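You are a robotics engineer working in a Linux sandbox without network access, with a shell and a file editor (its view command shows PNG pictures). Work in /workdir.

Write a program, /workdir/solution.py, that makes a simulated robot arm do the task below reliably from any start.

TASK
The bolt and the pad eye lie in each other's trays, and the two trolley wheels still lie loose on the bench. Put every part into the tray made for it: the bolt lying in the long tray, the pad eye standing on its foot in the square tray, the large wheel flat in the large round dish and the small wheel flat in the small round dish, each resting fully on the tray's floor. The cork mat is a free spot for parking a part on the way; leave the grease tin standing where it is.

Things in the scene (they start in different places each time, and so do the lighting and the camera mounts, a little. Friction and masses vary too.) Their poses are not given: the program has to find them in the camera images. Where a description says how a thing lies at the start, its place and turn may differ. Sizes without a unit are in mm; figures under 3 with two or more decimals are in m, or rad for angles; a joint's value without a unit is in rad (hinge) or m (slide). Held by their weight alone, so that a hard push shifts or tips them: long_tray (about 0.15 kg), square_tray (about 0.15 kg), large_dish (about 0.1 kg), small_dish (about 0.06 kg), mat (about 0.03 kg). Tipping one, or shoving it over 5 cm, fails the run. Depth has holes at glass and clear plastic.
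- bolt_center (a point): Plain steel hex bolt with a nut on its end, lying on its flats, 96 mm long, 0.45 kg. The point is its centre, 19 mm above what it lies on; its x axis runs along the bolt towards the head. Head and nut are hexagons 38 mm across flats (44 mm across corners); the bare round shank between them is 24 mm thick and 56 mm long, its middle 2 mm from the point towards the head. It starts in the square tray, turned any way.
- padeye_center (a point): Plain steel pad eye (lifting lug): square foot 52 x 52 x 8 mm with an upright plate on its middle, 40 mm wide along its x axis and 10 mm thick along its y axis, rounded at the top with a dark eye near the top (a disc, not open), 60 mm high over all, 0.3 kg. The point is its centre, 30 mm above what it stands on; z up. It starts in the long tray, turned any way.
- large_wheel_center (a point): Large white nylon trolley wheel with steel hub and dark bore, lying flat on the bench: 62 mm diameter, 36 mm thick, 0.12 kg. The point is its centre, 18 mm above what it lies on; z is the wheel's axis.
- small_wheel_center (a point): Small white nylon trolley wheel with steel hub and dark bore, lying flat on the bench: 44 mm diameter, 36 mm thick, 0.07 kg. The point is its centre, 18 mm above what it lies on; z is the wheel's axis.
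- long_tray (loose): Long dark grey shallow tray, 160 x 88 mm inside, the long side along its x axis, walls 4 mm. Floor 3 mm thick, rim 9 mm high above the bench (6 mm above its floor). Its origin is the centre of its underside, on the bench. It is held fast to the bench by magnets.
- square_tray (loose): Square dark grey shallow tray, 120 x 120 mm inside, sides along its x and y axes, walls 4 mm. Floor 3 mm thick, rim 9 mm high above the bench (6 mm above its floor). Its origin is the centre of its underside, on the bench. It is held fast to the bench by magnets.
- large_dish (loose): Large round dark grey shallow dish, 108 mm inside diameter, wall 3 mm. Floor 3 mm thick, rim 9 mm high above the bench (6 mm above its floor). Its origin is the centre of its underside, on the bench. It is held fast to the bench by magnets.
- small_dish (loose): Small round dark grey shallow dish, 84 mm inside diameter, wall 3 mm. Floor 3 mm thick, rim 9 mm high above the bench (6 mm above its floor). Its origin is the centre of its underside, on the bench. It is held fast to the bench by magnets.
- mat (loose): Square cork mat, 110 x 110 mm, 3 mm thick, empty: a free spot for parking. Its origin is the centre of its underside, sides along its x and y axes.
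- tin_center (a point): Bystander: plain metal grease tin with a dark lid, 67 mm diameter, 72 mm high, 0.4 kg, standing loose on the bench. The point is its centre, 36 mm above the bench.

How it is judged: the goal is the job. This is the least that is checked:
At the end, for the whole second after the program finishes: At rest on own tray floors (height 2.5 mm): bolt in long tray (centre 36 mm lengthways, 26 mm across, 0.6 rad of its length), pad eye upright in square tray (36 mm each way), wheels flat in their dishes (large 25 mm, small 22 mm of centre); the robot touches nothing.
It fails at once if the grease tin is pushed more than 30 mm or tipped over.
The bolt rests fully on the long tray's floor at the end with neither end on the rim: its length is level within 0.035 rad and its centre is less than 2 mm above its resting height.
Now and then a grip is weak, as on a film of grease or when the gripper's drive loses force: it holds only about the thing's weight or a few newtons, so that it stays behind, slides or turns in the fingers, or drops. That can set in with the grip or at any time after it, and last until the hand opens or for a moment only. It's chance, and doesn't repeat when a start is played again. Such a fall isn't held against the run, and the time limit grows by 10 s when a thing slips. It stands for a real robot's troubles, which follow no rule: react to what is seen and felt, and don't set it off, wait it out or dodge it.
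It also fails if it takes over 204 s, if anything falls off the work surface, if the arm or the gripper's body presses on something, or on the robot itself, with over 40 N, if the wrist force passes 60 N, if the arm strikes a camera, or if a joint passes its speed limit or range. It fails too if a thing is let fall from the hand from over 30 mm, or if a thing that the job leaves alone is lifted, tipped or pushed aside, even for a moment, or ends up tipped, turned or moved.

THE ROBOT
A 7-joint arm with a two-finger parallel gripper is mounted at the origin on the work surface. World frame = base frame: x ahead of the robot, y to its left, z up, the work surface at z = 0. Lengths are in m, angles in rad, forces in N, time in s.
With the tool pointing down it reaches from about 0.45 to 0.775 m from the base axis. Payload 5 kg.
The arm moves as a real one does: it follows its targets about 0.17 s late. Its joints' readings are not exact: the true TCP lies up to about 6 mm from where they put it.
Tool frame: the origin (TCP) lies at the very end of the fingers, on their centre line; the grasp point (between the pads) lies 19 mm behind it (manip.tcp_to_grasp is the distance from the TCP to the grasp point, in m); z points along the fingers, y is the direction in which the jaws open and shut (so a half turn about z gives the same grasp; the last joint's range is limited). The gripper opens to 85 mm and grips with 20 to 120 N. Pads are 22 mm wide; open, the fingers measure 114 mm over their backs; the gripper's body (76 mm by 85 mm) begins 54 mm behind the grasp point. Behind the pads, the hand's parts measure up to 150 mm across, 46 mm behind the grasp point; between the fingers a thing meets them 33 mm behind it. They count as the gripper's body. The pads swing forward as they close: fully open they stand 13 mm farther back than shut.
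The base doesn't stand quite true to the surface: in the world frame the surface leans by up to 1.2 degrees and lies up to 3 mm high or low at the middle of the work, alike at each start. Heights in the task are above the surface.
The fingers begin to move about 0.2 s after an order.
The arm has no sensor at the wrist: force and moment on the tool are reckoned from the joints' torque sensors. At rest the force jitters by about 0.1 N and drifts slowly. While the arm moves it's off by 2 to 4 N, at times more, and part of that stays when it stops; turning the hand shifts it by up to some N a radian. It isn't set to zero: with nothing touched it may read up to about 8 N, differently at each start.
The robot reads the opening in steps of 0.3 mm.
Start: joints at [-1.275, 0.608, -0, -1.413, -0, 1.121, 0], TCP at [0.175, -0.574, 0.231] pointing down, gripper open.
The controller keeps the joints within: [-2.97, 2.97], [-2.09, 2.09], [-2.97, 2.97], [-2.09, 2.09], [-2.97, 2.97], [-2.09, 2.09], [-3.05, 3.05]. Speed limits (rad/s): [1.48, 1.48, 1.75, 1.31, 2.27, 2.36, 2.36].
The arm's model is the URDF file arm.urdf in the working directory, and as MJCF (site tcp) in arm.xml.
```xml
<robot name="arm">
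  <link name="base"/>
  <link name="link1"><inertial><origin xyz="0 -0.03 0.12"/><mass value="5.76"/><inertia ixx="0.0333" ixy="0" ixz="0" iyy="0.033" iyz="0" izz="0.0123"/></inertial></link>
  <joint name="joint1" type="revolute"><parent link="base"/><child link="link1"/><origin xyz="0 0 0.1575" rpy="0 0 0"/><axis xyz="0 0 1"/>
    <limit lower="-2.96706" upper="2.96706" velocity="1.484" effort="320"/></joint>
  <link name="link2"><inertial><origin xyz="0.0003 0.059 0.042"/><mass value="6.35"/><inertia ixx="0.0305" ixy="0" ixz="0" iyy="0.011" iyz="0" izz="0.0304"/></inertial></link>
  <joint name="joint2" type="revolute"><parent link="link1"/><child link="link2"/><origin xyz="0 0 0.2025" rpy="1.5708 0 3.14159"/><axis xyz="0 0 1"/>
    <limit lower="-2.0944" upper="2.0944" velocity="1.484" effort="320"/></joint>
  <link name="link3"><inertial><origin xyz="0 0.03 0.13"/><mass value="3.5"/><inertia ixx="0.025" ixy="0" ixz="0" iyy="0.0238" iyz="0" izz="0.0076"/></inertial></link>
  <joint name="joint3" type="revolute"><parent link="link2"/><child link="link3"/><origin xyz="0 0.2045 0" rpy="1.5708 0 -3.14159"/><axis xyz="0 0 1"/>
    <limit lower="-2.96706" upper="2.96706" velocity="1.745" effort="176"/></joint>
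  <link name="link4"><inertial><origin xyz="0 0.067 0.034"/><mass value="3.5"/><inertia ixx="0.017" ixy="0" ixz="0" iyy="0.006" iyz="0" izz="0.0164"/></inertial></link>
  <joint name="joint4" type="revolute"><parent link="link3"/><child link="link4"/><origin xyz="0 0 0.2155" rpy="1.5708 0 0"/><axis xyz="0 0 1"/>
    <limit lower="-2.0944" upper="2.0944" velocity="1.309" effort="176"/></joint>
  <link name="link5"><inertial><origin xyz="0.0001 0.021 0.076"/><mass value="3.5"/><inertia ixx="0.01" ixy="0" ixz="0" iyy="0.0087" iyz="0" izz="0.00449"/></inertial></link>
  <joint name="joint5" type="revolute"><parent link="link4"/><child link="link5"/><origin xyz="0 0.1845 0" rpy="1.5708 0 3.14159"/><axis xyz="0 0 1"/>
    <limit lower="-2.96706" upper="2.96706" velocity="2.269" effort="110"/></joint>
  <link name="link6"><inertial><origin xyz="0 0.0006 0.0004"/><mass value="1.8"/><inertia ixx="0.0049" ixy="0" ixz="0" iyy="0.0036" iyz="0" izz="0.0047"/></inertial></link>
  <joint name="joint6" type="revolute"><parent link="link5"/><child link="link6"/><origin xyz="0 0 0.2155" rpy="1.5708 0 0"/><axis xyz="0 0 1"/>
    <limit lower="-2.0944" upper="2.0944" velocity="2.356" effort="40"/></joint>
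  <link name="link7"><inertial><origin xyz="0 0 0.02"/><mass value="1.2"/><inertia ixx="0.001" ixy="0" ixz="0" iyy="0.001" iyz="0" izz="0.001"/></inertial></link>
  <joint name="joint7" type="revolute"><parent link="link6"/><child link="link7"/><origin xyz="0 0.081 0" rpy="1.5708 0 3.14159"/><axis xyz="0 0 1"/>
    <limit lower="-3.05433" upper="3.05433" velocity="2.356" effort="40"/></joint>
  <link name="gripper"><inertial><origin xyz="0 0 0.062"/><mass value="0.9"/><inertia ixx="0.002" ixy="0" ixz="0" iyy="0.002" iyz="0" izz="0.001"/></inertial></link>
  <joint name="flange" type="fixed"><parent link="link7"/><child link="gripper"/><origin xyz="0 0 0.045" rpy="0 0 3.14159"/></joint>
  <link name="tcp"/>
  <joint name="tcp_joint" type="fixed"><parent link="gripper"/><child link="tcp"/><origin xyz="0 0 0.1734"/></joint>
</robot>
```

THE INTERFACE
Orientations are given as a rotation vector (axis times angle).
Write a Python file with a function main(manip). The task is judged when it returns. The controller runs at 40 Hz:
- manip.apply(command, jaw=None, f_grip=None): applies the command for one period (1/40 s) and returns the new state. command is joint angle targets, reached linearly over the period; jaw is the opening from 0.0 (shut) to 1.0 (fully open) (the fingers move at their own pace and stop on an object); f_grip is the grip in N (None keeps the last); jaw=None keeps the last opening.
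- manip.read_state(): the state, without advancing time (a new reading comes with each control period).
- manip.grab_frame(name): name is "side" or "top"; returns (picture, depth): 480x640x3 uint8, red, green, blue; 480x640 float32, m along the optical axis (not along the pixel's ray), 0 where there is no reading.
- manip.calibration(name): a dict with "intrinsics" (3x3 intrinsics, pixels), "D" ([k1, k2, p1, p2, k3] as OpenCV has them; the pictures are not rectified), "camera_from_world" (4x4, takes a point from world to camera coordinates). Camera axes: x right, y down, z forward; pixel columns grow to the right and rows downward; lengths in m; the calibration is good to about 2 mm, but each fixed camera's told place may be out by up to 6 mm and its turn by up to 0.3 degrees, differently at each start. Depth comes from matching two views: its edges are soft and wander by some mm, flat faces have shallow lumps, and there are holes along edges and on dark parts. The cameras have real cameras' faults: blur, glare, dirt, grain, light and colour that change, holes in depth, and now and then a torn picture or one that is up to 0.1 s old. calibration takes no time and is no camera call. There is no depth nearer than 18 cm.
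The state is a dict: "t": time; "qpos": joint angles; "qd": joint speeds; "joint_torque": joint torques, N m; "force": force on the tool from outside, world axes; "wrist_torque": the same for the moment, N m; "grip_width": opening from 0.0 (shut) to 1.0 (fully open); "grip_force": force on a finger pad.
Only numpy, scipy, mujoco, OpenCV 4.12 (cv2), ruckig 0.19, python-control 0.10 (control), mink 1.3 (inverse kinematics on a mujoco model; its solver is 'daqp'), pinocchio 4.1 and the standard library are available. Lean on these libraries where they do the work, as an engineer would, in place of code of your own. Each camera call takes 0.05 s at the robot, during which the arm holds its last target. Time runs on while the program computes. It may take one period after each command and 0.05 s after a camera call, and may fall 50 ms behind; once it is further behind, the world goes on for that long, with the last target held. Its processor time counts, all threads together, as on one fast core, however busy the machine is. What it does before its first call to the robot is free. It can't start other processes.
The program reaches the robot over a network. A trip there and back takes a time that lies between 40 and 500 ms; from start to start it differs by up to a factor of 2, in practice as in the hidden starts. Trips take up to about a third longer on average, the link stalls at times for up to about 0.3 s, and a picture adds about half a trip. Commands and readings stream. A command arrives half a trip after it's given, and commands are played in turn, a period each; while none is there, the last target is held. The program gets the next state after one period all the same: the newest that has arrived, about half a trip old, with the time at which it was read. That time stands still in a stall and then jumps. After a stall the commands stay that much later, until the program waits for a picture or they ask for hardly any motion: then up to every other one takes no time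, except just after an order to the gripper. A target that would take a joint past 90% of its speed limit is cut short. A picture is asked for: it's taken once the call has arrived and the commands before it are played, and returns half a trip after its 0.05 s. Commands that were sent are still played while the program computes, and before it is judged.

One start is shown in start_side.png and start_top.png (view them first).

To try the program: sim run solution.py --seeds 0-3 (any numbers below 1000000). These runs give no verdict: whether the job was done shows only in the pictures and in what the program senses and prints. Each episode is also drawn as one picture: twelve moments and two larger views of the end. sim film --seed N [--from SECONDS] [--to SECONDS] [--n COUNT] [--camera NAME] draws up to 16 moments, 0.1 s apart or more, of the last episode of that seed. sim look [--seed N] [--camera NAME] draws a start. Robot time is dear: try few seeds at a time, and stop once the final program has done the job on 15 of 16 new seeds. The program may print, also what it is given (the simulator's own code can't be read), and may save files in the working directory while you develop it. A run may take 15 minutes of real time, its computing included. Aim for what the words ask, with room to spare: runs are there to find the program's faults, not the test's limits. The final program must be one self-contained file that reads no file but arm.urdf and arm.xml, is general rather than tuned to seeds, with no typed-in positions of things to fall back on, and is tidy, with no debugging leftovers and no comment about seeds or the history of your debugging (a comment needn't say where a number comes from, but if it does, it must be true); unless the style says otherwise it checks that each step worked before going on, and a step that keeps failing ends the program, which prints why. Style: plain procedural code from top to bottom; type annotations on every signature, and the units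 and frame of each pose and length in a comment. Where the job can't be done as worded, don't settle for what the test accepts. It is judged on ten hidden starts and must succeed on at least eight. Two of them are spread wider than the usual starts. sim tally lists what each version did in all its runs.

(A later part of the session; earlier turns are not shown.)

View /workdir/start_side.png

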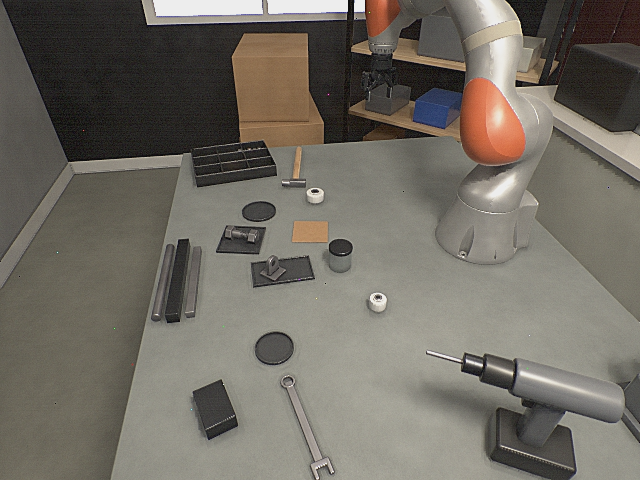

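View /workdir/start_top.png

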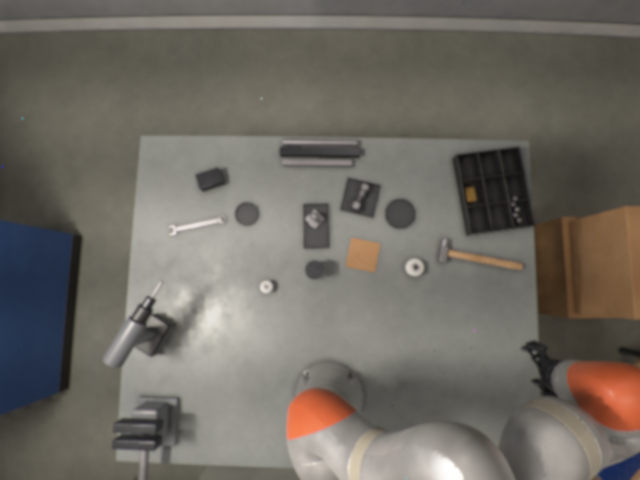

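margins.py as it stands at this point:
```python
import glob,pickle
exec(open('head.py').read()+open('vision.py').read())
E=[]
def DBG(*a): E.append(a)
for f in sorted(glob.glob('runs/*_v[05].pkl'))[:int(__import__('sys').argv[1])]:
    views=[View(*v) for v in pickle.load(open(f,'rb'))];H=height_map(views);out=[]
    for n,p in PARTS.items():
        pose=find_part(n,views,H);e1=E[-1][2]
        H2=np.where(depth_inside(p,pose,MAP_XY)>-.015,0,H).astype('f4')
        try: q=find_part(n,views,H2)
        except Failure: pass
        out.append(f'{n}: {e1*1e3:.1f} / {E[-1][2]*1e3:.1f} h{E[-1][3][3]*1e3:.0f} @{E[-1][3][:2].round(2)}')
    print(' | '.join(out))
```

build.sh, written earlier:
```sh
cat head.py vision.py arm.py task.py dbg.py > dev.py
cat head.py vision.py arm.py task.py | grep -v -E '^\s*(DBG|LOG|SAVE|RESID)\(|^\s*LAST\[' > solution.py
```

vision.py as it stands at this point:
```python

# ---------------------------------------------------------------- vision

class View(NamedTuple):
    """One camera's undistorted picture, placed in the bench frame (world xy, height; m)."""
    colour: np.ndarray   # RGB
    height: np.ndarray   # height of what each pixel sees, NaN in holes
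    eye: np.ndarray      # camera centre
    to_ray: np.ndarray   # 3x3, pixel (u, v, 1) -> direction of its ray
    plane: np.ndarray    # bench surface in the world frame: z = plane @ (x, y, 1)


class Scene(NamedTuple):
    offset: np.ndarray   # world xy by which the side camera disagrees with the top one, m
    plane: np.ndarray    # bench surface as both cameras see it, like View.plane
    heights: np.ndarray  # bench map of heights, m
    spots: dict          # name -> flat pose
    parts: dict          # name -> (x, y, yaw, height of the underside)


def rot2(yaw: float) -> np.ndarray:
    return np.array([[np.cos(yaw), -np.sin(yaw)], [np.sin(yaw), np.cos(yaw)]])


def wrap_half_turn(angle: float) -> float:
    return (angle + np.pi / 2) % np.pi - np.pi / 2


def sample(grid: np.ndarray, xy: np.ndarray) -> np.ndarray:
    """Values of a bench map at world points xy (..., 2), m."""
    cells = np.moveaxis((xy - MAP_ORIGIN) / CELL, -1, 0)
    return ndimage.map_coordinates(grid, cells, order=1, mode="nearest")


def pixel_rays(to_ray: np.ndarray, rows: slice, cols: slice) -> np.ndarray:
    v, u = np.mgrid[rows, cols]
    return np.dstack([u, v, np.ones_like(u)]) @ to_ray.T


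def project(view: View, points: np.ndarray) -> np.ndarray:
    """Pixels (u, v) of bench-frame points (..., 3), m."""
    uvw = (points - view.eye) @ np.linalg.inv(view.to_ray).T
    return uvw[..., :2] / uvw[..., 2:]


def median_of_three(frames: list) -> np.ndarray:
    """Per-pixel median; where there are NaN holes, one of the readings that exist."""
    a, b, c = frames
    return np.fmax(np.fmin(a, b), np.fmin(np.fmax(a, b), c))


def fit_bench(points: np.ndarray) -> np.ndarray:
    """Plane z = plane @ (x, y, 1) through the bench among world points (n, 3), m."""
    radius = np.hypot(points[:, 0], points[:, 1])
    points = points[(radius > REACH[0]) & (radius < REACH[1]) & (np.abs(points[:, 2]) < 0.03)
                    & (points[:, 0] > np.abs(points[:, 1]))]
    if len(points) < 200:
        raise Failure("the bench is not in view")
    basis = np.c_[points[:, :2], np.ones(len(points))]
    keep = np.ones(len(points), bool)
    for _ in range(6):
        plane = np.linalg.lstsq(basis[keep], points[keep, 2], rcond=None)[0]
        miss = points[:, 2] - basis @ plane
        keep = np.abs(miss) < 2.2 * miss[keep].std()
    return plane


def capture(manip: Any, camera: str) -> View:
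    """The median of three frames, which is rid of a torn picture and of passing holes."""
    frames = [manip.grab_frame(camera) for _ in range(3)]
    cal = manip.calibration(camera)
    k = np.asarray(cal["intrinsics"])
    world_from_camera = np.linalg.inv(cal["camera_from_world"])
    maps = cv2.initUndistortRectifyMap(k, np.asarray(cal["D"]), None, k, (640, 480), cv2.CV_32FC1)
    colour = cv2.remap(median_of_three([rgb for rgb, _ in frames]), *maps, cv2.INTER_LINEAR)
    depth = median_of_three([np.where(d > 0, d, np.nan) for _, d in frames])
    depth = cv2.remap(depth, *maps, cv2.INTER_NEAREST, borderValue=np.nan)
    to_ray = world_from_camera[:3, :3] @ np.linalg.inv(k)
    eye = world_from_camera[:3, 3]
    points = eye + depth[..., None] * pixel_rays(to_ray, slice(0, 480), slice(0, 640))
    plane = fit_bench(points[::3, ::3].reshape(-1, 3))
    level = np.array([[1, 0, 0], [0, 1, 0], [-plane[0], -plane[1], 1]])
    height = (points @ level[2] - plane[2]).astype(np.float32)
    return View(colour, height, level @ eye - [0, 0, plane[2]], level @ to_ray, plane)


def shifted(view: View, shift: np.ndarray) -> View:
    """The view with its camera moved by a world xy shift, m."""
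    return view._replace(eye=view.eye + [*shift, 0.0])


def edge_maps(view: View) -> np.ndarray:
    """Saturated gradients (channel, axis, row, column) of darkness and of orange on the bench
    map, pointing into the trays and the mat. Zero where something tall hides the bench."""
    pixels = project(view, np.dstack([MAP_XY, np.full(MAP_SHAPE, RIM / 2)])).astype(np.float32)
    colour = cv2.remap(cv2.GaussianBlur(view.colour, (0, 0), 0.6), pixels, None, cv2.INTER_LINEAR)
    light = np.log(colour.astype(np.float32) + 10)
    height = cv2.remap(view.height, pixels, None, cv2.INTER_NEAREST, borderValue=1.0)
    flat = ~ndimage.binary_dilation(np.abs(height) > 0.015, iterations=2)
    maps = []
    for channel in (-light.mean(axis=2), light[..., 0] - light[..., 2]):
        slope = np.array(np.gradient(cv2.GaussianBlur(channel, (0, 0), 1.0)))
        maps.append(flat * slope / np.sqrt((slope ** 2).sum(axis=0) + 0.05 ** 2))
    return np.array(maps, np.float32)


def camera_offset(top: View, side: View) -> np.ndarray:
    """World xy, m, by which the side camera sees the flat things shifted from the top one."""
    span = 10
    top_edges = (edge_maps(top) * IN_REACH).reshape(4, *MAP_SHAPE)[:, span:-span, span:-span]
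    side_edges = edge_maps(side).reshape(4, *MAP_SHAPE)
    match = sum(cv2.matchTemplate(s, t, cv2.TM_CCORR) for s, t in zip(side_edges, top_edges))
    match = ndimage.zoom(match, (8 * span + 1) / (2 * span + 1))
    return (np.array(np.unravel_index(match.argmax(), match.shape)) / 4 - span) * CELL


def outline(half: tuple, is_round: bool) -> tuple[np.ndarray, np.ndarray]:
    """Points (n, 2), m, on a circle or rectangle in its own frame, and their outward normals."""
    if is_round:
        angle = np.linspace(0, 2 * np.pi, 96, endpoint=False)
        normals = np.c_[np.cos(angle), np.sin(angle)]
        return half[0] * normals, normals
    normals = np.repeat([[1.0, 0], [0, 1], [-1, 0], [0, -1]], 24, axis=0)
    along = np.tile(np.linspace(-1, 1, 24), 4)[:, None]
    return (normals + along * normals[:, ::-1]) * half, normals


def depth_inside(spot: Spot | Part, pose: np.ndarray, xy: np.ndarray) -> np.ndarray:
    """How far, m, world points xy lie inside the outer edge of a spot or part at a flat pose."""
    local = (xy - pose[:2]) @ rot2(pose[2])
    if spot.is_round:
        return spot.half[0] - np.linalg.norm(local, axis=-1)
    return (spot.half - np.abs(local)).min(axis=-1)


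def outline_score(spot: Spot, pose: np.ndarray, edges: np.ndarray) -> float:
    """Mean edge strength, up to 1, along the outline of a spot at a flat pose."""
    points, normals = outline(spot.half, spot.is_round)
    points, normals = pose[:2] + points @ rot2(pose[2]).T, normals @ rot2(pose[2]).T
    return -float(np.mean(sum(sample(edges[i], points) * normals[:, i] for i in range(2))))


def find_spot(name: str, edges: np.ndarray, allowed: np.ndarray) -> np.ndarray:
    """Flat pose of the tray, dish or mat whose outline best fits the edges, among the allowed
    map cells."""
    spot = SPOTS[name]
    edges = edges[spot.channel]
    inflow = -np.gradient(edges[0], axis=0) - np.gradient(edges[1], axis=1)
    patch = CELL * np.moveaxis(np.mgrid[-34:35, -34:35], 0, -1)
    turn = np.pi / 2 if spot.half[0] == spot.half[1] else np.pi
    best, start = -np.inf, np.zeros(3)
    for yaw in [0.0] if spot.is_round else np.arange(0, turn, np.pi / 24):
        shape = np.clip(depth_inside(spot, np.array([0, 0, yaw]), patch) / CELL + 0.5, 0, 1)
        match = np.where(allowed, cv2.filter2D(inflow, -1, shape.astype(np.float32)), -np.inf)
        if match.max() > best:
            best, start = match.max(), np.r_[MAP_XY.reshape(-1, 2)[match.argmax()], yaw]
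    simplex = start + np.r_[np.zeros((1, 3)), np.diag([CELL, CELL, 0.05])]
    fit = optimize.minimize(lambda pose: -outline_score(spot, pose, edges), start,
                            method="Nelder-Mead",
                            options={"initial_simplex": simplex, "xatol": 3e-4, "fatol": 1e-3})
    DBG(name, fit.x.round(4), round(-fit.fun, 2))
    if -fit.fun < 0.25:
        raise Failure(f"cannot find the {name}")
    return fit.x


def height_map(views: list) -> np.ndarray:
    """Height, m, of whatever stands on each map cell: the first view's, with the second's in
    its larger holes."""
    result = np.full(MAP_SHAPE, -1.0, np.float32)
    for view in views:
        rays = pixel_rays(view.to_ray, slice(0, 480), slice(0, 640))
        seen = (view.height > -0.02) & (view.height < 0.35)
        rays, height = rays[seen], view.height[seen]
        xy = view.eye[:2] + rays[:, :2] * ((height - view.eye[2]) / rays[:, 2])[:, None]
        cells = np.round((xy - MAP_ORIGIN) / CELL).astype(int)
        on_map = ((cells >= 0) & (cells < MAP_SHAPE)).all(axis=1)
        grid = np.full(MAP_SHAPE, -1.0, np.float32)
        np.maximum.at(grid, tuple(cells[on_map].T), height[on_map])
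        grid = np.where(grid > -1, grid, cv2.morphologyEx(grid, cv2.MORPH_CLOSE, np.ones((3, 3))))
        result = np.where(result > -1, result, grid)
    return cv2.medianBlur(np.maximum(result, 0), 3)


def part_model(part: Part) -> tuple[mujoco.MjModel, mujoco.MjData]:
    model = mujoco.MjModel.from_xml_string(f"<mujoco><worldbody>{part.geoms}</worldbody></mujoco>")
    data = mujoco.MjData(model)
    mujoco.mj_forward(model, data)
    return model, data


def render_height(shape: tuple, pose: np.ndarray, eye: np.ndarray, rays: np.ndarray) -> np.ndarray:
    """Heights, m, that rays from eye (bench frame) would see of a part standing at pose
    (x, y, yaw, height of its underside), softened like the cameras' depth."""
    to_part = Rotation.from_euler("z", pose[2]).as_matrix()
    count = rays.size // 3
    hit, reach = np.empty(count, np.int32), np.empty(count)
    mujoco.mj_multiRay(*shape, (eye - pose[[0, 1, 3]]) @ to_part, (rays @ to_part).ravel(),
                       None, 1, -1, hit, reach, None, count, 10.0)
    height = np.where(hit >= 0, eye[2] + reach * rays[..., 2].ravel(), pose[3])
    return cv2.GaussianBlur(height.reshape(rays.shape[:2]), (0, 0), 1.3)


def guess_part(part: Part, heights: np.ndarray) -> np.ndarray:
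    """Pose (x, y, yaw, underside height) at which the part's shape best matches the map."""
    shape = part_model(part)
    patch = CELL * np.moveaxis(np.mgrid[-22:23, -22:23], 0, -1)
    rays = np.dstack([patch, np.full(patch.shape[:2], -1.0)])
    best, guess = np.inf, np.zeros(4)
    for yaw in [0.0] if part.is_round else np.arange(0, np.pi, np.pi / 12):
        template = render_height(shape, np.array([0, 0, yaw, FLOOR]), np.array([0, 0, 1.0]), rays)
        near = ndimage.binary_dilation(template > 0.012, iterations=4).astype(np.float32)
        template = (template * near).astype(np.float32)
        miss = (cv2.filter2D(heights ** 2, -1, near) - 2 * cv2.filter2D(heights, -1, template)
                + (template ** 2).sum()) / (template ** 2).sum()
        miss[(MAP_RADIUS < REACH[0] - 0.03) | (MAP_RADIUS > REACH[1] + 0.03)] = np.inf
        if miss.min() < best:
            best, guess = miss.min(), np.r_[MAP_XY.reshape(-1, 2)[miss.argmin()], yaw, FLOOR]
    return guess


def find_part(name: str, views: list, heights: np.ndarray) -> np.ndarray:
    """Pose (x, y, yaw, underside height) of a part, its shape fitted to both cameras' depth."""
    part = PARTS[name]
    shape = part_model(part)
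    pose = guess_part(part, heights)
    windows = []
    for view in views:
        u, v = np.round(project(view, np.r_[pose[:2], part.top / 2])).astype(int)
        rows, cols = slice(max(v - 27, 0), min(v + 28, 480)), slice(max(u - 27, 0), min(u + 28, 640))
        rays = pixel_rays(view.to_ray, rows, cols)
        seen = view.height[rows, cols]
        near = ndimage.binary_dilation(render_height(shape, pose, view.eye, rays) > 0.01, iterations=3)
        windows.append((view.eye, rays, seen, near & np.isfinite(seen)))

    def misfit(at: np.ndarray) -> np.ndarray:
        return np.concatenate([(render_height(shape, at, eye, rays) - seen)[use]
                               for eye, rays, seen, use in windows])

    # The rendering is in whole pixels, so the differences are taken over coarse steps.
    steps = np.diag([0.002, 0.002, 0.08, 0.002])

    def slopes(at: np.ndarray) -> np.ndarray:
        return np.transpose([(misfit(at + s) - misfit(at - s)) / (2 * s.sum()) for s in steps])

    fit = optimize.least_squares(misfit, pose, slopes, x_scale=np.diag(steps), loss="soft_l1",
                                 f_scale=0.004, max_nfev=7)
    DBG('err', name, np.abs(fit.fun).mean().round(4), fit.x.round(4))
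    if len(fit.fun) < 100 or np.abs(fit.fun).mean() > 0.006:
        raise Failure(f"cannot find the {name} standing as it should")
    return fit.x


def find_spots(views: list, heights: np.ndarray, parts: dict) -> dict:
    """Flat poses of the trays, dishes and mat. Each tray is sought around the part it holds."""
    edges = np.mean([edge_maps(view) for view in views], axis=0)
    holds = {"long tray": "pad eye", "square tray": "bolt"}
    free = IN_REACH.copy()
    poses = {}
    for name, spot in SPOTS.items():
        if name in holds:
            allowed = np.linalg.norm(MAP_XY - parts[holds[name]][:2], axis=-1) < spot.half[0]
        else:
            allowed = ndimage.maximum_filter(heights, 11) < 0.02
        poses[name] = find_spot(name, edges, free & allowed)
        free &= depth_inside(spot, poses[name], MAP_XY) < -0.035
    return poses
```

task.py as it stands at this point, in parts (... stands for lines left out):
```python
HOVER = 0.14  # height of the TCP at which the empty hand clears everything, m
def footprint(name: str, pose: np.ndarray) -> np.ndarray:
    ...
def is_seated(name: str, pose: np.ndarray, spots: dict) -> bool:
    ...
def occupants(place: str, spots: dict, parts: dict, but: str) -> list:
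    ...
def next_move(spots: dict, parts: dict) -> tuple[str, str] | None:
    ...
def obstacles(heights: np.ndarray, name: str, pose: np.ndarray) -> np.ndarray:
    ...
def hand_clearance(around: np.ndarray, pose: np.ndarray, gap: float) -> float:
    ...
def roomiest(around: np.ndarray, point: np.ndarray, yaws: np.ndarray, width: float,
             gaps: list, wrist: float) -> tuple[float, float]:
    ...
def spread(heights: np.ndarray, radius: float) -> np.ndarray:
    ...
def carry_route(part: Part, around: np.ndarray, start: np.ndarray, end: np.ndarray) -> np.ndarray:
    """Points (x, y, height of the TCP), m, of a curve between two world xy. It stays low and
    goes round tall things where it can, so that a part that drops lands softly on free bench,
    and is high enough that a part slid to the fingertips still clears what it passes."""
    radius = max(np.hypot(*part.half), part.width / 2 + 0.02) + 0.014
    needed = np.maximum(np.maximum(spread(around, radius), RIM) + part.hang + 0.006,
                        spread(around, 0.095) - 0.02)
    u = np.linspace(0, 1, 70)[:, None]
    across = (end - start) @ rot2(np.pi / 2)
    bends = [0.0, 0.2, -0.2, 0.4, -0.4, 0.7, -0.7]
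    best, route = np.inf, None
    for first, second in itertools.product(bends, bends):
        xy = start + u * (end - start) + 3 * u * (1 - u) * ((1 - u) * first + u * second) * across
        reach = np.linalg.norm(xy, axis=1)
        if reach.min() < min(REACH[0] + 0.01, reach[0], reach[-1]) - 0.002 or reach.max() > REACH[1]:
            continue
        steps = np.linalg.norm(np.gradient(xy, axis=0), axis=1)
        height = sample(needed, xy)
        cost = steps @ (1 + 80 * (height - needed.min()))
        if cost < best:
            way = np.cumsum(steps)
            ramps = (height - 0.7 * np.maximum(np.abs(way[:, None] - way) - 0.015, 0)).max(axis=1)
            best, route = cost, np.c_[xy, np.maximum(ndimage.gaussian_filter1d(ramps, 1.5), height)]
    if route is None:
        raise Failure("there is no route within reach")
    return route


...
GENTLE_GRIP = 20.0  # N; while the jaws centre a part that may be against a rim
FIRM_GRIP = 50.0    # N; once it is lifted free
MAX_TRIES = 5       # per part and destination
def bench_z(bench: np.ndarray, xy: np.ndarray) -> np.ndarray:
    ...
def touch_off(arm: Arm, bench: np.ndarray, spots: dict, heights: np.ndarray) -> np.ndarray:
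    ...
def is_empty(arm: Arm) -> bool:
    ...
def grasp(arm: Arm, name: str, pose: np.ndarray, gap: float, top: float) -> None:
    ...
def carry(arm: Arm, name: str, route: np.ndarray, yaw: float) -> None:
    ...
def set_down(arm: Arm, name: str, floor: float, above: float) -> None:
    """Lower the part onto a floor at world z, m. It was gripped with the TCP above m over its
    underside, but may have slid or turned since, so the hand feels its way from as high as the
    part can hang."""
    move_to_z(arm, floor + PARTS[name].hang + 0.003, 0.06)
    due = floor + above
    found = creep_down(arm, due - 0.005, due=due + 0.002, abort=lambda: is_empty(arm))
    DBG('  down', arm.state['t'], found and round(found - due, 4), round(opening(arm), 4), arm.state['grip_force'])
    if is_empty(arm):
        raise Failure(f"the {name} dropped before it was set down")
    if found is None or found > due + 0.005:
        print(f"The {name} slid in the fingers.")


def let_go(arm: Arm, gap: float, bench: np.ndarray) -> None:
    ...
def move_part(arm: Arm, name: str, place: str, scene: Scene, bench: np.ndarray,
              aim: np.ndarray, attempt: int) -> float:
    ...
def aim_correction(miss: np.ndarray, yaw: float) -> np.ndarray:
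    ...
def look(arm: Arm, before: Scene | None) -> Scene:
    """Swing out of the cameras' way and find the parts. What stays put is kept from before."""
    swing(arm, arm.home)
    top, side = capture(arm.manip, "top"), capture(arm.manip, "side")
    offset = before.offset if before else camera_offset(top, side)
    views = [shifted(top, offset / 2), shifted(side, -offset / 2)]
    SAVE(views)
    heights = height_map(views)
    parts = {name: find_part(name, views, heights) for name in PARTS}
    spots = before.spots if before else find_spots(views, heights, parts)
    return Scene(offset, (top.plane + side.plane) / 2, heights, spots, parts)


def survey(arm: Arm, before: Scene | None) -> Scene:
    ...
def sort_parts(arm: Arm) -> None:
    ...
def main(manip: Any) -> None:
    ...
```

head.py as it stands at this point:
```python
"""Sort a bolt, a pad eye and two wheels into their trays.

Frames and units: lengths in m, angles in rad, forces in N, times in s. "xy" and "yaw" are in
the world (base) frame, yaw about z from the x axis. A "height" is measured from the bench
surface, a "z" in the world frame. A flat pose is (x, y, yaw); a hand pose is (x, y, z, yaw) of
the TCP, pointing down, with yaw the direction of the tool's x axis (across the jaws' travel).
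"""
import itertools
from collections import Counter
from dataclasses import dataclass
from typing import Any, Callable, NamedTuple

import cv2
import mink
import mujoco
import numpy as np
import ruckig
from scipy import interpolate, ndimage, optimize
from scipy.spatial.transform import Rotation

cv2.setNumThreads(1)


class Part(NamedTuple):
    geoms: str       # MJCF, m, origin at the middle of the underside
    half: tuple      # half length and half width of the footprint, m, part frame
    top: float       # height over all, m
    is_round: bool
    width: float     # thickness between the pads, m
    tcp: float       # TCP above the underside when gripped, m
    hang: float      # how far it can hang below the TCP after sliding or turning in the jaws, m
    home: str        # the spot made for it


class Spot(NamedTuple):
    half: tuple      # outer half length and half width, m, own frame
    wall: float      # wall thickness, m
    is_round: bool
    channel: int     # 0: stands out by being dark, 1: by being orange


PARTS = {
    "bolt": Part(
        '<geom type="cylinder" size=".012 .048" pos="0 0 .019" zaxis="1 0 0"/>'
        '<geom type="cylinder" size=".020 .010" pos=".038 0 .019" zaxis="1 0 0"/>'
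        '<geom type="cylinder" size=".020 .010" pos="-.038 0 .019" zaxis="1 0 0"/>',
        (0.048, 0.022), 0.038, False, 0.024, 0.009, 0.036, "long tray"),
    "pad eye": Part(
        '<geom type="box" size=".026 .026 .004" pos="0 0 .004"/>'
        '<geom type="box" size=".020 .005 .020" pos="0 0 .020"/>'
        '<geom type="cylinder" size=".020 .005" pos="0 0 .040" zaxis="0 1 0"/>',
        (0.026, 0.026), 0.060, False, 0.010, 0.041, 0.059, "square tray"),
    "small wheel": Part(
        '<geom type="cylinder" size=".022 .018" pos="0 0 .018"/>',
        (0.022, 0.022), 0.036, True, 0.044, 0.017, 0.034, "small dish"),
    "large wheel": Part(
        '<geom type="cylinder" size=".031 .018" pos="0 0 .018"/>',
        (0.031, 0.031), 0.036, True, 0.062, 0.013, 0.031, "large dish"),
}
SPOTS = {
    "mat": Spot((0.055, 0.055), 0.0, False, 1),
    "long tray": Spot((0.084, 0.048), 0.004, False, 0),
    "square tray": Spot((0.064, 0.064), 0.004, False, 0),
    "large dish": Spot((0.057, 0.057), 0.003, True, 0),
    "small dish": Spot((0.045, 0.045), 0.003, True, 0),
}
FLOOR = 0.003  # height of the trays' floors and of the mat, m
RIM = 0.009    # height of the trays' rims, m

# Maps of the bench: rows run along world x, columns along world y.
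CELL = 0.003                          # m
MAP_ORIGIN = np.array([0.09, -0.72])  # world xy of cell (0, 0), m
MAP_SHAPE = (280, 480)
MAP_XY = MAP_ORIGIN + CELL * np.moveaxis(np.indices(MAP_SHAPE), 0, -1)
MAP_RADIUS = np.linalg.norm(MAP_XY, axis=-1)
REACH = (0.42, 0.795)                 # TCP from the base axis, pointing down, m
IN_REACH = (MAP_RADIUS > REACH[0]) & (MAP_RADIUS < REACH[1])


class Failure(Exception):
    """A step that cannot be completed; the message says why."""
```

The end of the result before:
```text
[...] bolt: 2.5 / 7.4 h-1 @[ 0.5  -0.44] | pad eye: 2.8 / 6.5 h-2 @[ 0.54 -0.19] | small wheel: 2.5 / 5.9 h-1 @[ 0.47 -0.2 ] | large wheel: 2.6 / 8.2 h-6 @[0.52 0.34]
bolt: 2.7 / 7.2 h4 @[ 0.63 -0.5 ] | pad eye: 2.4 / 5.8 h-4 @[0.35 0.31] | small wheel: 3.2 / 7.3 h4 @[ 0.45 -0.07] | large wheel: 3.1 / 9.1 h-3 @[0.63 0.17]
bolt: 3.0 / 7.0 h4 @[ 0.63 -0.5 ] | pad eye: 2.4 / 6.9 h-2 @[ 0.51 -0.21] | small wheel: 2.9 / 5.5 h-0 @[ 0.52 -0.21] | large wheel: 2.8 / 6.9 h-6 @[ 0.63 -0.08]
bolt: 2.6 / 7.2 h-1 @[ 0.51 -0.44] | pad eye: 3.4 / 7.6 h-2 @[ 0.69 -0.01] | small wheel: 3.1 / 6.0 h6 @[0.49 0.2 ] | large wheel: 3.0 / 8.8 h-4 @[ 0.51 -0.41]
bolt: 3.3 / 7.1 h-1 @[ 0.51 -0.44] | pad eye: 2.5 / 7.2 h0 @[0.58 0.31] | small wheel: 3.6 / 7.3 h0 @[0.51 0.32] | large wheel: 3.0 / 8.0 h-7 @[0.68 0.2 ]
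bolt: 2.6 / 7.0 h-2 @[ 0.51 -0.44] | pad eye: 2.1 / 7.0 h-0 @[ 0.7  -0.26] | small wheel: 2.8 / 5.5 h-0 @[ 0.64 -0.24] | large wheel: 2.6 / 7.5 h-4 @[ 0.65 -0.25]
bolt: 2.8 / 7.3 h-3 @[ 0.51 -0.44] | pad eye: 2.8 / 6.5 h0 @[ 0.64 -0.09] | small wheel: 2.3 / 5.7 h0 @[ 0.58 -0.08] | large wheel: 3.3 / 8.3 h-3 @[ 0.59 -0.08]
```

```bash
cd /workdir; python - <<'E'
def sub(s,a,b):
    assert a in s,a
    return s.replace(a,b)
s=open('vision.py').read()
s=sub(s,"mean() > 0.006","mean() > 0.0055")
s=sub(s,"def find_spots(",'''def find_parts(views: list, heights: np.ndarray) -> dict:
    """Poses of all parts. Each one found is struck off the map, so none is taken for another."""
    poses = {}
    for name, part in PARTS.items():
        poses[name] = find_part(name, views, heights)
        heights = heights * (depth_inside(part, poses[name], MAP_XY) < -0.003)
    return poses


def find_spots(''')
open('vision.py','w').write(s)
s=open('task.py').read()
s=sub(s,"{name: find_part(name, views, heights) for name in PARTS}","find_parts(views, heights)")
open('task.py','w').write(s)
E
sh build.sh
cat > inj.py <<'E'

_mp=move_part;_g=grasp;DONE=set();SL=[0]
def grasp(arm,name,pose,gap,top):
    _g(arm,name,pose+[0,0,SL[0],0],gap,top)
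def move_part(arm,name,place,scene,bench,aim,attempt):
    SL[0]=0
    if name in BAD and place!='mat' and name not in DONE:
        DONE.add(name);sp=dict(scene.spots);t=sp[place].copy();t[:2]+=rot2(t[2])@np.array(BAD[name]);sp[place]=t
        print('  INJECT rim');return _mp(arm,name,place,scene._replace(spots=sp),bench,aim,attempt)
    if name not in BAD: SL[0]={'bolt':.004}.get(name,.009);print('  INJECT slid')
    print('  seen',scene.parts[name])
    return _mp(arm,name,place,scene,bench,aim,attempt)
E
(cat dev.py inj.py; echo "BAD={'bolt':(.043,0),'pad eye':(.048,0)}") > injA.py
(cat dev.py inj.py; echo "BAD={'small wheel':(.034,0),'large wheel':(0,.04)}") > injB.py
F='room (1.0|0.[01][0-9][0-9]? )|route h|lifted|carried'
sim run injA.py --seeds 6 | grep -v -E "$F"; sim run injB.py --seeds 7 | grep -v -E "$F"
```

```text
seed 6: ran (183.77 s, 5.44 s of it while the program computed)
  peaks (forces smoothed over 0.04 s; joint_speed as a share of its limit): {'wrist_N': 30.99, 'joint_speed': 0.74}
  printed:
    tag 23122
    touch -0.0001 14.45
     14.4 s: moving the pad eye to the mat.
      seen [0.6898 0.1512 1.6773 0.0025]
      gripped 18.4167 [-4.7  1.   3.7] 0.0093 21.85259164776653
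      down 31.625 0.0001 0.0086 56.66374275460839
      RESID pad eye world [-4.5 -0.1] tool [0.5 4.5] yaw 1.7 dyaw 0.02 h 3.0
     35.2 s: moving the bolt to the long tray.
      INJECT rim
      gripped 43.1583 [-7.4  1.6  5.7] 0.023 22.130887806415558
      down 53.5417 0.0063 0.022 54.22543108463287
    The bolt slid in the fingers.
    err bolt 0.0046 [ 0.6601  0.1562 -0.0564  0.0055]
      RESID bolt world [2.9 0.2] tool [-2.9 -0.4] yaw 3.08 dyaw 0.01 h 5.5
     57.4 s: moving the bolt to the long tray.
      seen [ 0.6601  0.1562 -0.0564  0.0055]
      gripped 65.725 [-7.2  4.2  3.8] 0.023 22.817749679088593
    That did not work: the bolt stayed behind.
    err bolt 0.0042 [ 0.6605  0.1566 -0.0659  0.0051]
     70.1 s: moving the bolt to the long tray.
      seen [ 0.6605  0.1566 -0.0659  0.0051]
      gripped 78.475 [-4.9  3.1  3.6] 0.023 22.891311049461365
      down 87.8833 0.0 0.022 53.40038537979126
      RESID bolt world [-0.4  0.3] tool [ 0.4 -0.2] yaw 3.08 dyaw 0.01 h 3.5
     91.5 s: moving the pad eye to the square tray.
      INJECT rim
      gripped 99.8083 [-4.5  0.2  5.6] 0.0093 23.14010648522526
      down 108.3583 0.0056 0.0086 56.964244740083814
    The pad eye slid in the fingers.
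      RESID pad eye world [-2.9 -2.7] tool [-3.   2.6] yaw 1.48 dyaw 0.16 h 4.2
    111.6 s: moving the pad eye to the square tray.
      seen [ 0.6337 -0.0539  1.6373  0.0042]
      gripped 119.5583 [-1.8  3.9  3.5] 0.0093 23.01260744658066
      down 128.9417 -0.0002 0.0086 56.6651026904583
      RESID pad eye world [-1.7  1.5] tool [1.4 1.8] yaw 1.48 dyaw 0.1 h 1.2
    132.1 s: moving the small wheel to the small dish.
      INJECT slid
      seen [  0.5535   0.3476 -39.3231  -0.0028]
      gripped 140.7917 [-5.8  2.8  7. ] 0.0426 19.744160771369934
      down 150.8083 0.0077 0.0412 51.386951208114624
    The small wheel slid in the fingers.
      RESID small wheel world [2.5 7.6] tool [ 1.3 -7.9] yaw 2.66 dyaw 1.22 h -1.0
    153.9 s: moving the large wheel to the large dish.
      INJECT slid
      seen [ 0.4517 -0.1514 -0.0593 -0.0013]
      gripped 167.0083 [-4.3  5.6 11. ] 0.0604 19.230287075042725
      down 175.2917 0.0115 0.0591 54.90921199321747
    The large wheel slid in the fingers.
      RESID large wheel world [-1.3 -4.5] tool [-1.6 -4.4] yaw 0.06 dyaw -1.5 h -0.4
    Done: the cameras show every part seated in its own tray.
seed 6 drawn, picture: /workdir/pics/film_20_6.png
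1 run
seed 7: ran (177.32 s, 6.2 s of it while the program computed)
  peaks (forces smoothed over 0.04 s; joint_speed as a share of its limit): {'wrist_N': 34.27, 'joint_speed': 0.74}
  printed:
    tag 26216
    touch 0.0037 11.1833
     11.2 s: moving the pad eye to the mat.
      INJECT slid
      seen [0.5283 0.1655 2.9952 0.0031]
      gripped 15.1917 [-0.6 -3.8  3.5] 0.0093 23.054939210414886
      down 24.9833 0.0085 0.0079 56.35824680328369
    The pad eye slid in the fingers.
      RESID pad eye world [-1.8 -1.7] tool [-1.5  2. ] yaw 1.66 dyaw -0.04 h 2.9
     27.8 s: moving the bolt to the long tray.
      INJECT slid
      seen [ 0.5892 -0.1211  1.2041  0.0026]
      gripped 34.975 [-3.4 -5.3  7. ] 0.023 21.995174288749695
    That did not work: the bolt dropped on the way.
     41.5 s: moving the bolt to the long tray.
      INJECT slid
      seen [ 0.5887 -0.1169  1.1947  0.0028]
      gripped 48.8417 [-1.4 -3.6  2.4] 0.023 21.50621384382248
    That did not work: the bolt stayed behind.
     52.7 s: moving the bolt to the long tray.
      INJECT slid
      seen [ 0.5872 -0.116   1.1982  0.0029]
      gripped 59.9583 [-3.8 -4.7  5.4] 0.023 22.111829817295074
      down 71.9083 0.005 0.0216 54.90965008735657
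      RESID bolt world [-4.6 -4.1] tool [4.  4.7] yaw 3.0 dyaw -0.01 h 3.9
     75.7 s: moving the pad eye to the square tray.
      INJECT slid
      seen [ 0.5283 -0.2745  1.6275  0.0027]
      gripped 82.425 [ 2.5 -3.7  3.8] 0.0093 23.99088889360428
      down 89.4583 0.0094 0.0079 55.3769713640213
    The pad eye slid in the fingers.
      RESID pad eye world [-1.  -0.4] tool [-0.2  1.1] yaw 1.72 dyaw 0.01 h 3.2
     92.5 s: moving the small wheel to the small dish.
      INJECT rim
      gripped 100.1417 [-2.3 -3.9  7.3] 0.0429 19.306447505950928
      down 107.5667 0.0078 0.0419 53.84828209877014
    The small wheel slid in the fingers.
      RESID small wheel world [-7.6  0.6] tool [-7.  3.] yaw 0.32 dyaw -0.32 h 3.0
    111.2 s: moving the small wheel to the small dish.
      seen [0.6617 0.2802 0.0002 0.003 ]
      gripped 119.1333 [-0.6 -4.   3.6] 0.0446 19.667164385318756
      down 126.8 0.0001 0.0433 49.98711884021759
      RESID small wheel world [ 0.9 -0.1] tool [-0.8 -0.3] yaw 2.68 dyaw -1.46 h 0.5
    130.5 s: moving the large wheel to the large dish.
      INJECT rim
      gripped 142.8917 [-1.9 -1.8  9.7] 0.0611 19.728859663009644
      down 150.0083 0.0071 0.0597 58.52324724197388
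    The large wheel slid in the fingers.
    err large wheel 0.0045 [ 0.6726 -0.2278 28.3467  0.0018]
      RESID large wheel world [ 4.9 -1.5] tool [-5.1  0.4] yaw 2.91 dyaw 0.3 h 1.8
    153.2 s: moving the large wheel to the large dish.
      seen [ 0.6726 -0.2278 28.3467  0.0018]
      gripped 162.6 [ 0.1 -3.4  5.8] 0.0615 20.744372606277466
      down 170.0417 0.0004 0.0604 56.160961389541626
      RESID large wheel world [0.9 3.8] tool [ 3.4 -2. ] yaw 1.87 dyaw 0.67 h -0.8
    Done: the cameras show every part seated in its own tray.
seed 7 drawn, picture: /workdir/pics/film_21_7.png
1 run
```

```bash
cd /workdir; python - <<'E'
exec(open('an.py').read())
for tag,t0,t1 in((26216,34.6,39),(26216,48.6,50.6),(23122,65.5,67.5),(26216,59.7,63)):
    L,C,M=load(tag);s=(L[:,0]>t0)&(L[:,0]<t1);print(tag);print(np.c_[L[:,0],M[:,2]*1e3,L[:,17],L[:,18]*85,L[:,19]][s][::5])
E
sim film --seed 7 --from 35 --to 38.5 --n 8 --camera side
```

```text
26216
[[34.61 19.72  1.52 33.31  0.  ]
 [34.68 19.81 14.62 23.01 23.54]
 [34.84 19.89  6.9  23.01 21.99]
 [34.98 19.89  6.99 23.01 22.  ]
 [35.11 19.88  6.97 23.01 22.  ]
 [35.22 19.88  7.01 23.01 22.  ]
 [35.36 19.92  4.1  23.01 21.77]
 [35.47 20.46 -4.71 23.01 21.02]
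 [35.58 23.17 -5.66 23.01 21.02]
 [35.69 28.92 -6.19 23.01 21.02]
 [35.86 40.35 -6.1  23.01 21.03]
 [35.98 47.35 -6.37 23.01 21.04]
 [36.09 51.84 -6.39 23.01 21.04]
 [36.22 53.86 -6.13 23.01 21.04]
 [36.36 54.4  -3.36 23.01 21.2 ]
 [36.51 54.69 -1.06  4.46  0.  ]
 [36.62 54.72 -1.11  0.    0.  ]
 [36.76 54.72 -0.92  0.    0.  ]
 [36.88 54.73 -0.4   0.    0.  ]
 [36.98 54.72 -0.2   0.    0.  ]
 [37.12 54.75 -0.38  0.    0.  ]
 [37.26 54.79 -0.49  0.    0.  ]
 [37.33 54.81  0.72  0.    0.  ]
 [37.5  54.86 -0.09  0.    0.  ]
 [37.63 54.9  -1.23  0.    0.  ]
 [37.74 54.92 -1.6   0.    0.  ]
 [37.88 54.96 -1.39  0.    0.  ]
 [38.   55.    0.02  0.    0.  ]
 [38.11 55.03  0.53  0.    0.  ]
 [38.26 55.07 -0.08  0.    0.  ]
 [38.34 55.08  1.09  0.    0.  ]
 [38.49 55.12  0.15  0.    0.  ]
 [38.62 55.14 -0.37  0.    0.  ]
 [38.76 55.16  1.07  0.    0.  ]
 [38.83 55.45  0.9   0.    0.  ]
 [38.98 62.26 -1.78  0.    0.  ]]
26216
[[48.62 19.91  5.69 23.01 21.77]
 [48.7  19.91  6.04 23.01 21.79]
 [48.84 19.83  2.4  23.01 21.51]
 [48.97 19.82  2.66 23.01 21.51]
 [49.12 19.82  2.57 23.01 21.51]
 [49.26 19.87 -1.81 23.01 21.13]
 [49.38 21.15 -2.32 23.01 20.5 ]
 [49.51 25.46 -0.47 22.66 19.49]
 [49.6  30.93 16.75 18.89 20.86]
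 [49.76 41.79 -0.37  0.    0.  ]
 [49.88 48.87 -0.09  0.    0.  ]
 [50.   52.76 -0.17  0.    0.  ]
 [50.12 54.21 -0.59  0.    0.  ]
 [50.22 54.57 -0.71  0.    0.  ]
 [50.38 54.7  -0.57  0.    0.  ]
 [50.51 54.72 -0.52  0.    0.  ]]
23122
[[65.52 16.71  4.27 23.01 22.85]
 [65.66 16.71  3.28 23.01 22.77]
 [65.78 16.7   3.83 23.01 22.82]
 [65.9  16.7   3.87 23.01 22.82]
 [66.02 16.7   3.87 23.01 22.82]
 [66.16 16.75  1.48 23.01 22.64]
 [66.26 17.41 -1.18 23.01 22.17]
 [66.31 18.35 -1.52 23.01 21.7 ]
 [66.51 27.21 -1.99 23.01 19.66]
 [66.67 36.35 27.57 15.8  23.57]
 [66.74 41.16  4.64  3.78  2.52]
 [66.9  49.23  0.01  0.    0.  ]
 [67.04 53.9  -0.73  0.    0.  ]
 [67.15 55.11 -0.61  0.    0.  ]
 [67.22 55.38 -0.73  0.    0.  ]
 [67.38 55.57 -0.81  0.    0.  ]]
26216
[[59.71 19.84  8.87 23.01 22.28]
 [59.83 19.9   5.35 23.01 22.11]
 [59.98 19.9   5.41 23.01 22.11]
 [60.09 19.9   5.44 23.01 22.12]
 [60.22 19.9   5.43 23.01 22.12]
 [60.35 19.99 -2.56 23.01 21.4 ]
 [60.48 21.41 -6.93 23.01 21.15]
 [60.52 22.6  -7.56 23.01 21.15]
 [60.69 31.59 -7.87 23.01 21.16]
 [60.83 37.44 -7.24 23.01 21.17]
 [60.95 40.5  -8.28 23.01 21.15]
 [61.1  47.9  -7.2  23.01 21.16]
 [61.23 52.3  -7.6  23.01 21.16]
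 [61.36 54.06 -7.48 23.01 21.16]
 [61.51 54.46 -7.61 23.01 21.16]
 [61.6  54.52 -7.73 23.01 21.16]
 [61.76 54.55 -7.76 21.63 53.87]
 [61.87 54.55 -7.62 21.63 53.87]
 [61.98 54.52 -6.56 21.63 53.87]
 [62.12 54.57 -5.13 21.63 53.87]
 [62.25 54.6  -4.57 21.63 53.88]
 [62.38 54.65 -6.61 21.63 53.9 ]
 [62.5  54.69 -5.15 21.63 53.92]
 [62.6  54.71 -6.01 21.63 53.94]
 [62.74 54.75 -5.11 21.63 53.95]
 [62.88 54.85 -3.23 21.63 53.95]
 [62.98 54.91 -3.89 21.63 53.95]]
picture: /workdir/pics/part_0_7.png
```

```bash
cd /workdir; cp vision.py vision_old.py; python - <<'E'
def sub(s,a,b):
    assert a in s,a
    return s.replace(a,b)
def between(s,a,b,new):
    i=s.index(a);j=s.index(b,i) if b else len(s);return s[:i]+new+s[j:]
s=open('vision.py').read()
s=sub(s,"mean() > 0.0055","mean() > 0.0062")
s=sub(s,"def median_of_three",'''def seen_xy(view: View, rays: np.ndarray, height: np.ndarray) -> np.ndarray:
    """World xy, m, at which a view's rays come down to the given heights."""
    return view.eye[:2] + rays[..., :2] * ((height - view.eye[2]) / rays[..., 2])[..., None]


def median_of_three''')
s=sub(s,'''        rays, height = rays[seen], view.height[seen]
        xy = view.eye[:2] + rays[:, :2] * ((height - view.eye[2]) / rays[:, 2])[:, None]
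        cells = np.round((xy - MAP_ORIGIN) / CELL).astype(int)
''','''        height = view.height[seen]
        cells = np.round((seen_xy(view, rays[seen], height) - MAP_ORIGIN) / CELL).astype(int)
''')
s=between(s,"        rows, cols = slice(max(v - 27","    def misfit",'''        window = slice(max(v - 27, 0), min(v + 28, 480)), slice(max(u - 27, 0), min(u + 28, 640))
        rays, seen = pixel_rays(view.to_ray, *window), view.height[window]
        expected = render_height(shape, pose, view.eye, rays)
        # Other things that stand in front of the part or behind it are left out of the fit.
        other = ((seen > expected + 0.014)
                 & (depth_inside(part, pose, seen_xy(view, rays, seen)) < -0.015))
        use = (ndimage.binary_dilation(expected > 0.01, iterations=3) & np.isfinite(seen)
               & ~ndimage.binary_dilation(other, iterations=3))
        windows.append((view.eye, rays, seen, use))

''')
s=sub(s,'''    fit = optimize.least_squares(misfit''','''    if len(misfit(pose)) < 100:
        raise Failure(f"too little of the {name} is in view")
    fit = optimize.least_squares(misfit''')
s=sub(s,"if len(fit.fun) < 100 or np.abs","if np.abs")
open('vision.py','w').write(s)
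s=open('head.py').read()
s=between(s,"    hang: float","    home: str","")
for a,b in(('0.009, 0.036, "','0.009, "'),('0.041, 0.059, "','0.042, "'),('0.017, 0.034, "','0.018, "'),('0.013, 0.031, "','0.014, "')): s=sub(s,a,b)
open('head.py','w').write(s)
s=open('task.py').read()
s=sub(s,"part.hang + 0.006","part.top + 0.006")
s=sub(s,"PARTS[name].hang + 0.003","PARTS[name].top + 0.003")
s=sub(s,'''but may have slid or turned since, so the hand feels its way from as high as the
    part can hang."""''','''but may have slid, turned or dropped since, so the hand feels its way from the
    full height of the part."""''')
open('task.py','w').write(s)
E
sh build.sh
cat > occ.py <<'E'
import glob,pickle,sys
exec(open('head.py').read()+open(sys.argv[1]).read())
E=[]
def DBG(*a): E.append(a)
tin=part_model(PARTS['bolt']._replace(geoms='<geom type="cylinder" size=".0335 .036" pos="0 0 .036"/>'))
for f in sorted(glob.glob('runs/*_v0.pkl'))[1:7]:
    views=[View(*v) for v in pickle.load(open(f,'rb'))];H=height_map(views);out=[]
    for n,p in PARTS.items():
        pose=find_part(n,views,H);e1=E[-1][2];s=views[1]
        d=s.eye[:2]-pose[:2];c=pose[:2]+d/np.linalg.norm(d)*(.09 if p.is_round else .105)
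        u,v=project(s,np.r_[c,.03]).astype(int);w=slice(v-40,v+40),slice(u-40,u+40)
        h=s.height.copy();h[w]=np.maximum(h[w],render_height(tin,np.r_[c,0,0],s.eye,pixel_rays(s.to_ray,*w)))
        try: find_part(n,[views[0],s._replace(height=h)],H)
        except Failure: pass
        out.append(f'{n}: {e1*1e3:.1f}->{E[-1][2]*1e3:.1f} d{((E[-1][3]-pose)[[0,1,3]]*1e3).round(0)}')
    print(' | '.join(out))
E
python occ.py vision_old.py; echo; python occ.py vision.py; python margins.py 5
```

```text
bolt: 3.0->7.3 d[-0.  1.  1.] | pad eye: 3.0->13.0 d[0. 1. 1.] | small wheel: 3.1->10.8 d[1. 3. 1.] | large wheel: 2.9->12.3 d[0. 3. 1.]
bolt: 2.4->8.7 d[1. 1. 1.] | pad eye: 2.9->15.4 d[0. 2. 2.] | small wheel: 2.8->15.7 d[1. 3. 1.] | large wheel: 3.2->14.0 d[1. 3. 2.]
bolt: 2.7->4.8 d[1. 0. 0.] | pad eye: 2.5->15.7 d[0. 1. 2.] | small wheel: 3.7->18.1 d[-0.  4.  2.] | large wheel: 2.8->11.6 d[3. 5. 1.]
bolt: 2.7->3.7 d[-0.  0.  0.] | pad eye: 2.4->16.7 d[-0.  1.  1.] | small wheel: 3.2->11.2 d[2. 3. 2.] | large wheel: 3.1->13.5 d[-0.  3.  2.]
bolt: 2.6->12.5 d[0. 1. 1.] | pad eye: 3.4->6.7 d[0. 0. 0.] | small wheel: 3.1->11.3 d[1. 3. 1.] | large wheel: 3.0->12.5 d[2. 5. 2.]
bolt: 2.9->13.3 d[-0.  2.  1.] | pad eye: 2.6->11.3 d[-0.  2.  1.] | small wheel: 3.4->7.8 d[0. 3. 0.] | large wheel: 2.9->13.9 d[1. 3. 1.]

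bolt: 2.7->2.8 d[ 0.  0. -0.] | pad eye: 2.7->2.8 d[ 0.  0. -0.] | small wheel: 3.1->3.3 d[-1.  0. -0.] | large wheel: 2.9->2.8 d[0. 0. 0.]
bolt: 2.4->2.6 d[0. 0. 0.] | pad eye: 2.8->3.0 d[1. 0. 0.] | small wheel: 2.8->2.5 d[1. 1. 1.] | large wheel: 3.2->3.2 d[ 1.  0. -0.]
bolt: 2.7->2.7 d[ 0.  0. -0.] | pad eye: 2.5->2.9 d[ 0.  1. -0.] | small wheel: 2.5->2.9 d[-0.  1. -1.] | large wheel: 2.8->3.1 d[1. 1. 0.]
bolt: 2.7->2.7 d[ 0. -0.  0.] | pad eye: 2.4->2.7 d[ 0.  0. -1.] | small wheel: 3.2->3.2 d[1. 1. 0.] | large wheel: 3.1->3.2 d[-0.  1.  1.]
bolt: 2.5->2.8 d[0. 0. 0.] | pad eye: 3.4->3.6 d[0. 0. 0.] | small wheel: 3.1->2.8 d[0. 1. 0.] | large wheel: 3.0->3.2 d[1. 1. 1.]
bolt: 2.9->2.6 d[1. 1. 0.] | pad eye: 2.6->2.5 d[ 1.  0. -0.] | small wheel: 3.4->3.3 d[0. 2. 1.] | large wheel: 2.7->2.8 d[1. 1. 0.]
bolt: 2.7 / 6.1 h-3 @[ 0.5  -0.44] | pad eye: 2.5 / 5.9 h-3 @[ 0.51 -0.31] | small wheel: 2.5 / 6.9 h6 @[0.34 0.33] | large wheel: 2.8 / 8.5 h-5 @[0.54 0.15]
bolt: 2.7 / 4.9 h-4 @[ 0.5  -0.55] | pad eye: 2.7 / 8.6 h0 @[0.44 0.3 ] | small wheel: 3.1 / 5.4 h2 @[0.69 0.04] | large wheel: 2.9 / 8.2 h-2 @[0.69 0.04]
bolt: 2.9 / 6.1 h-3 @[ 0.52 -0.44] | pad eye: 3.2 / 6.2 h-2 @[ 0.63 -0.17] | small wheel: 3.7 / 4.2 h0 @[ 0.64 -0.17] | large wheel: 2.6 / 6.8 h-6 @[ 0.52 -0.31]
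bolt: 2.4 / 6.1 h-4 @[ 0.48 -0.58] | pad eye: 2.8 / 7.2 h-2 @[0.55 0.2 ] | small wheel: 2.8 / 4.5 h-1 @[0.55 0.19] | large wheel: 3.2 / 8.0 h-4 @[0.55 0.18]
bolt: 2.8 / 10.8 h-5 @[ 0.47 -0.63] | pad eye: 2.2 / 6.3 h-2 @[ 0.69 -0.08] | small wheel: 3.5 / 5.0 h-2 @[ 0.62 -0.08] | large wheel: 2.6 / 6.7 h-6 @[ 0.58 -0.24]
```

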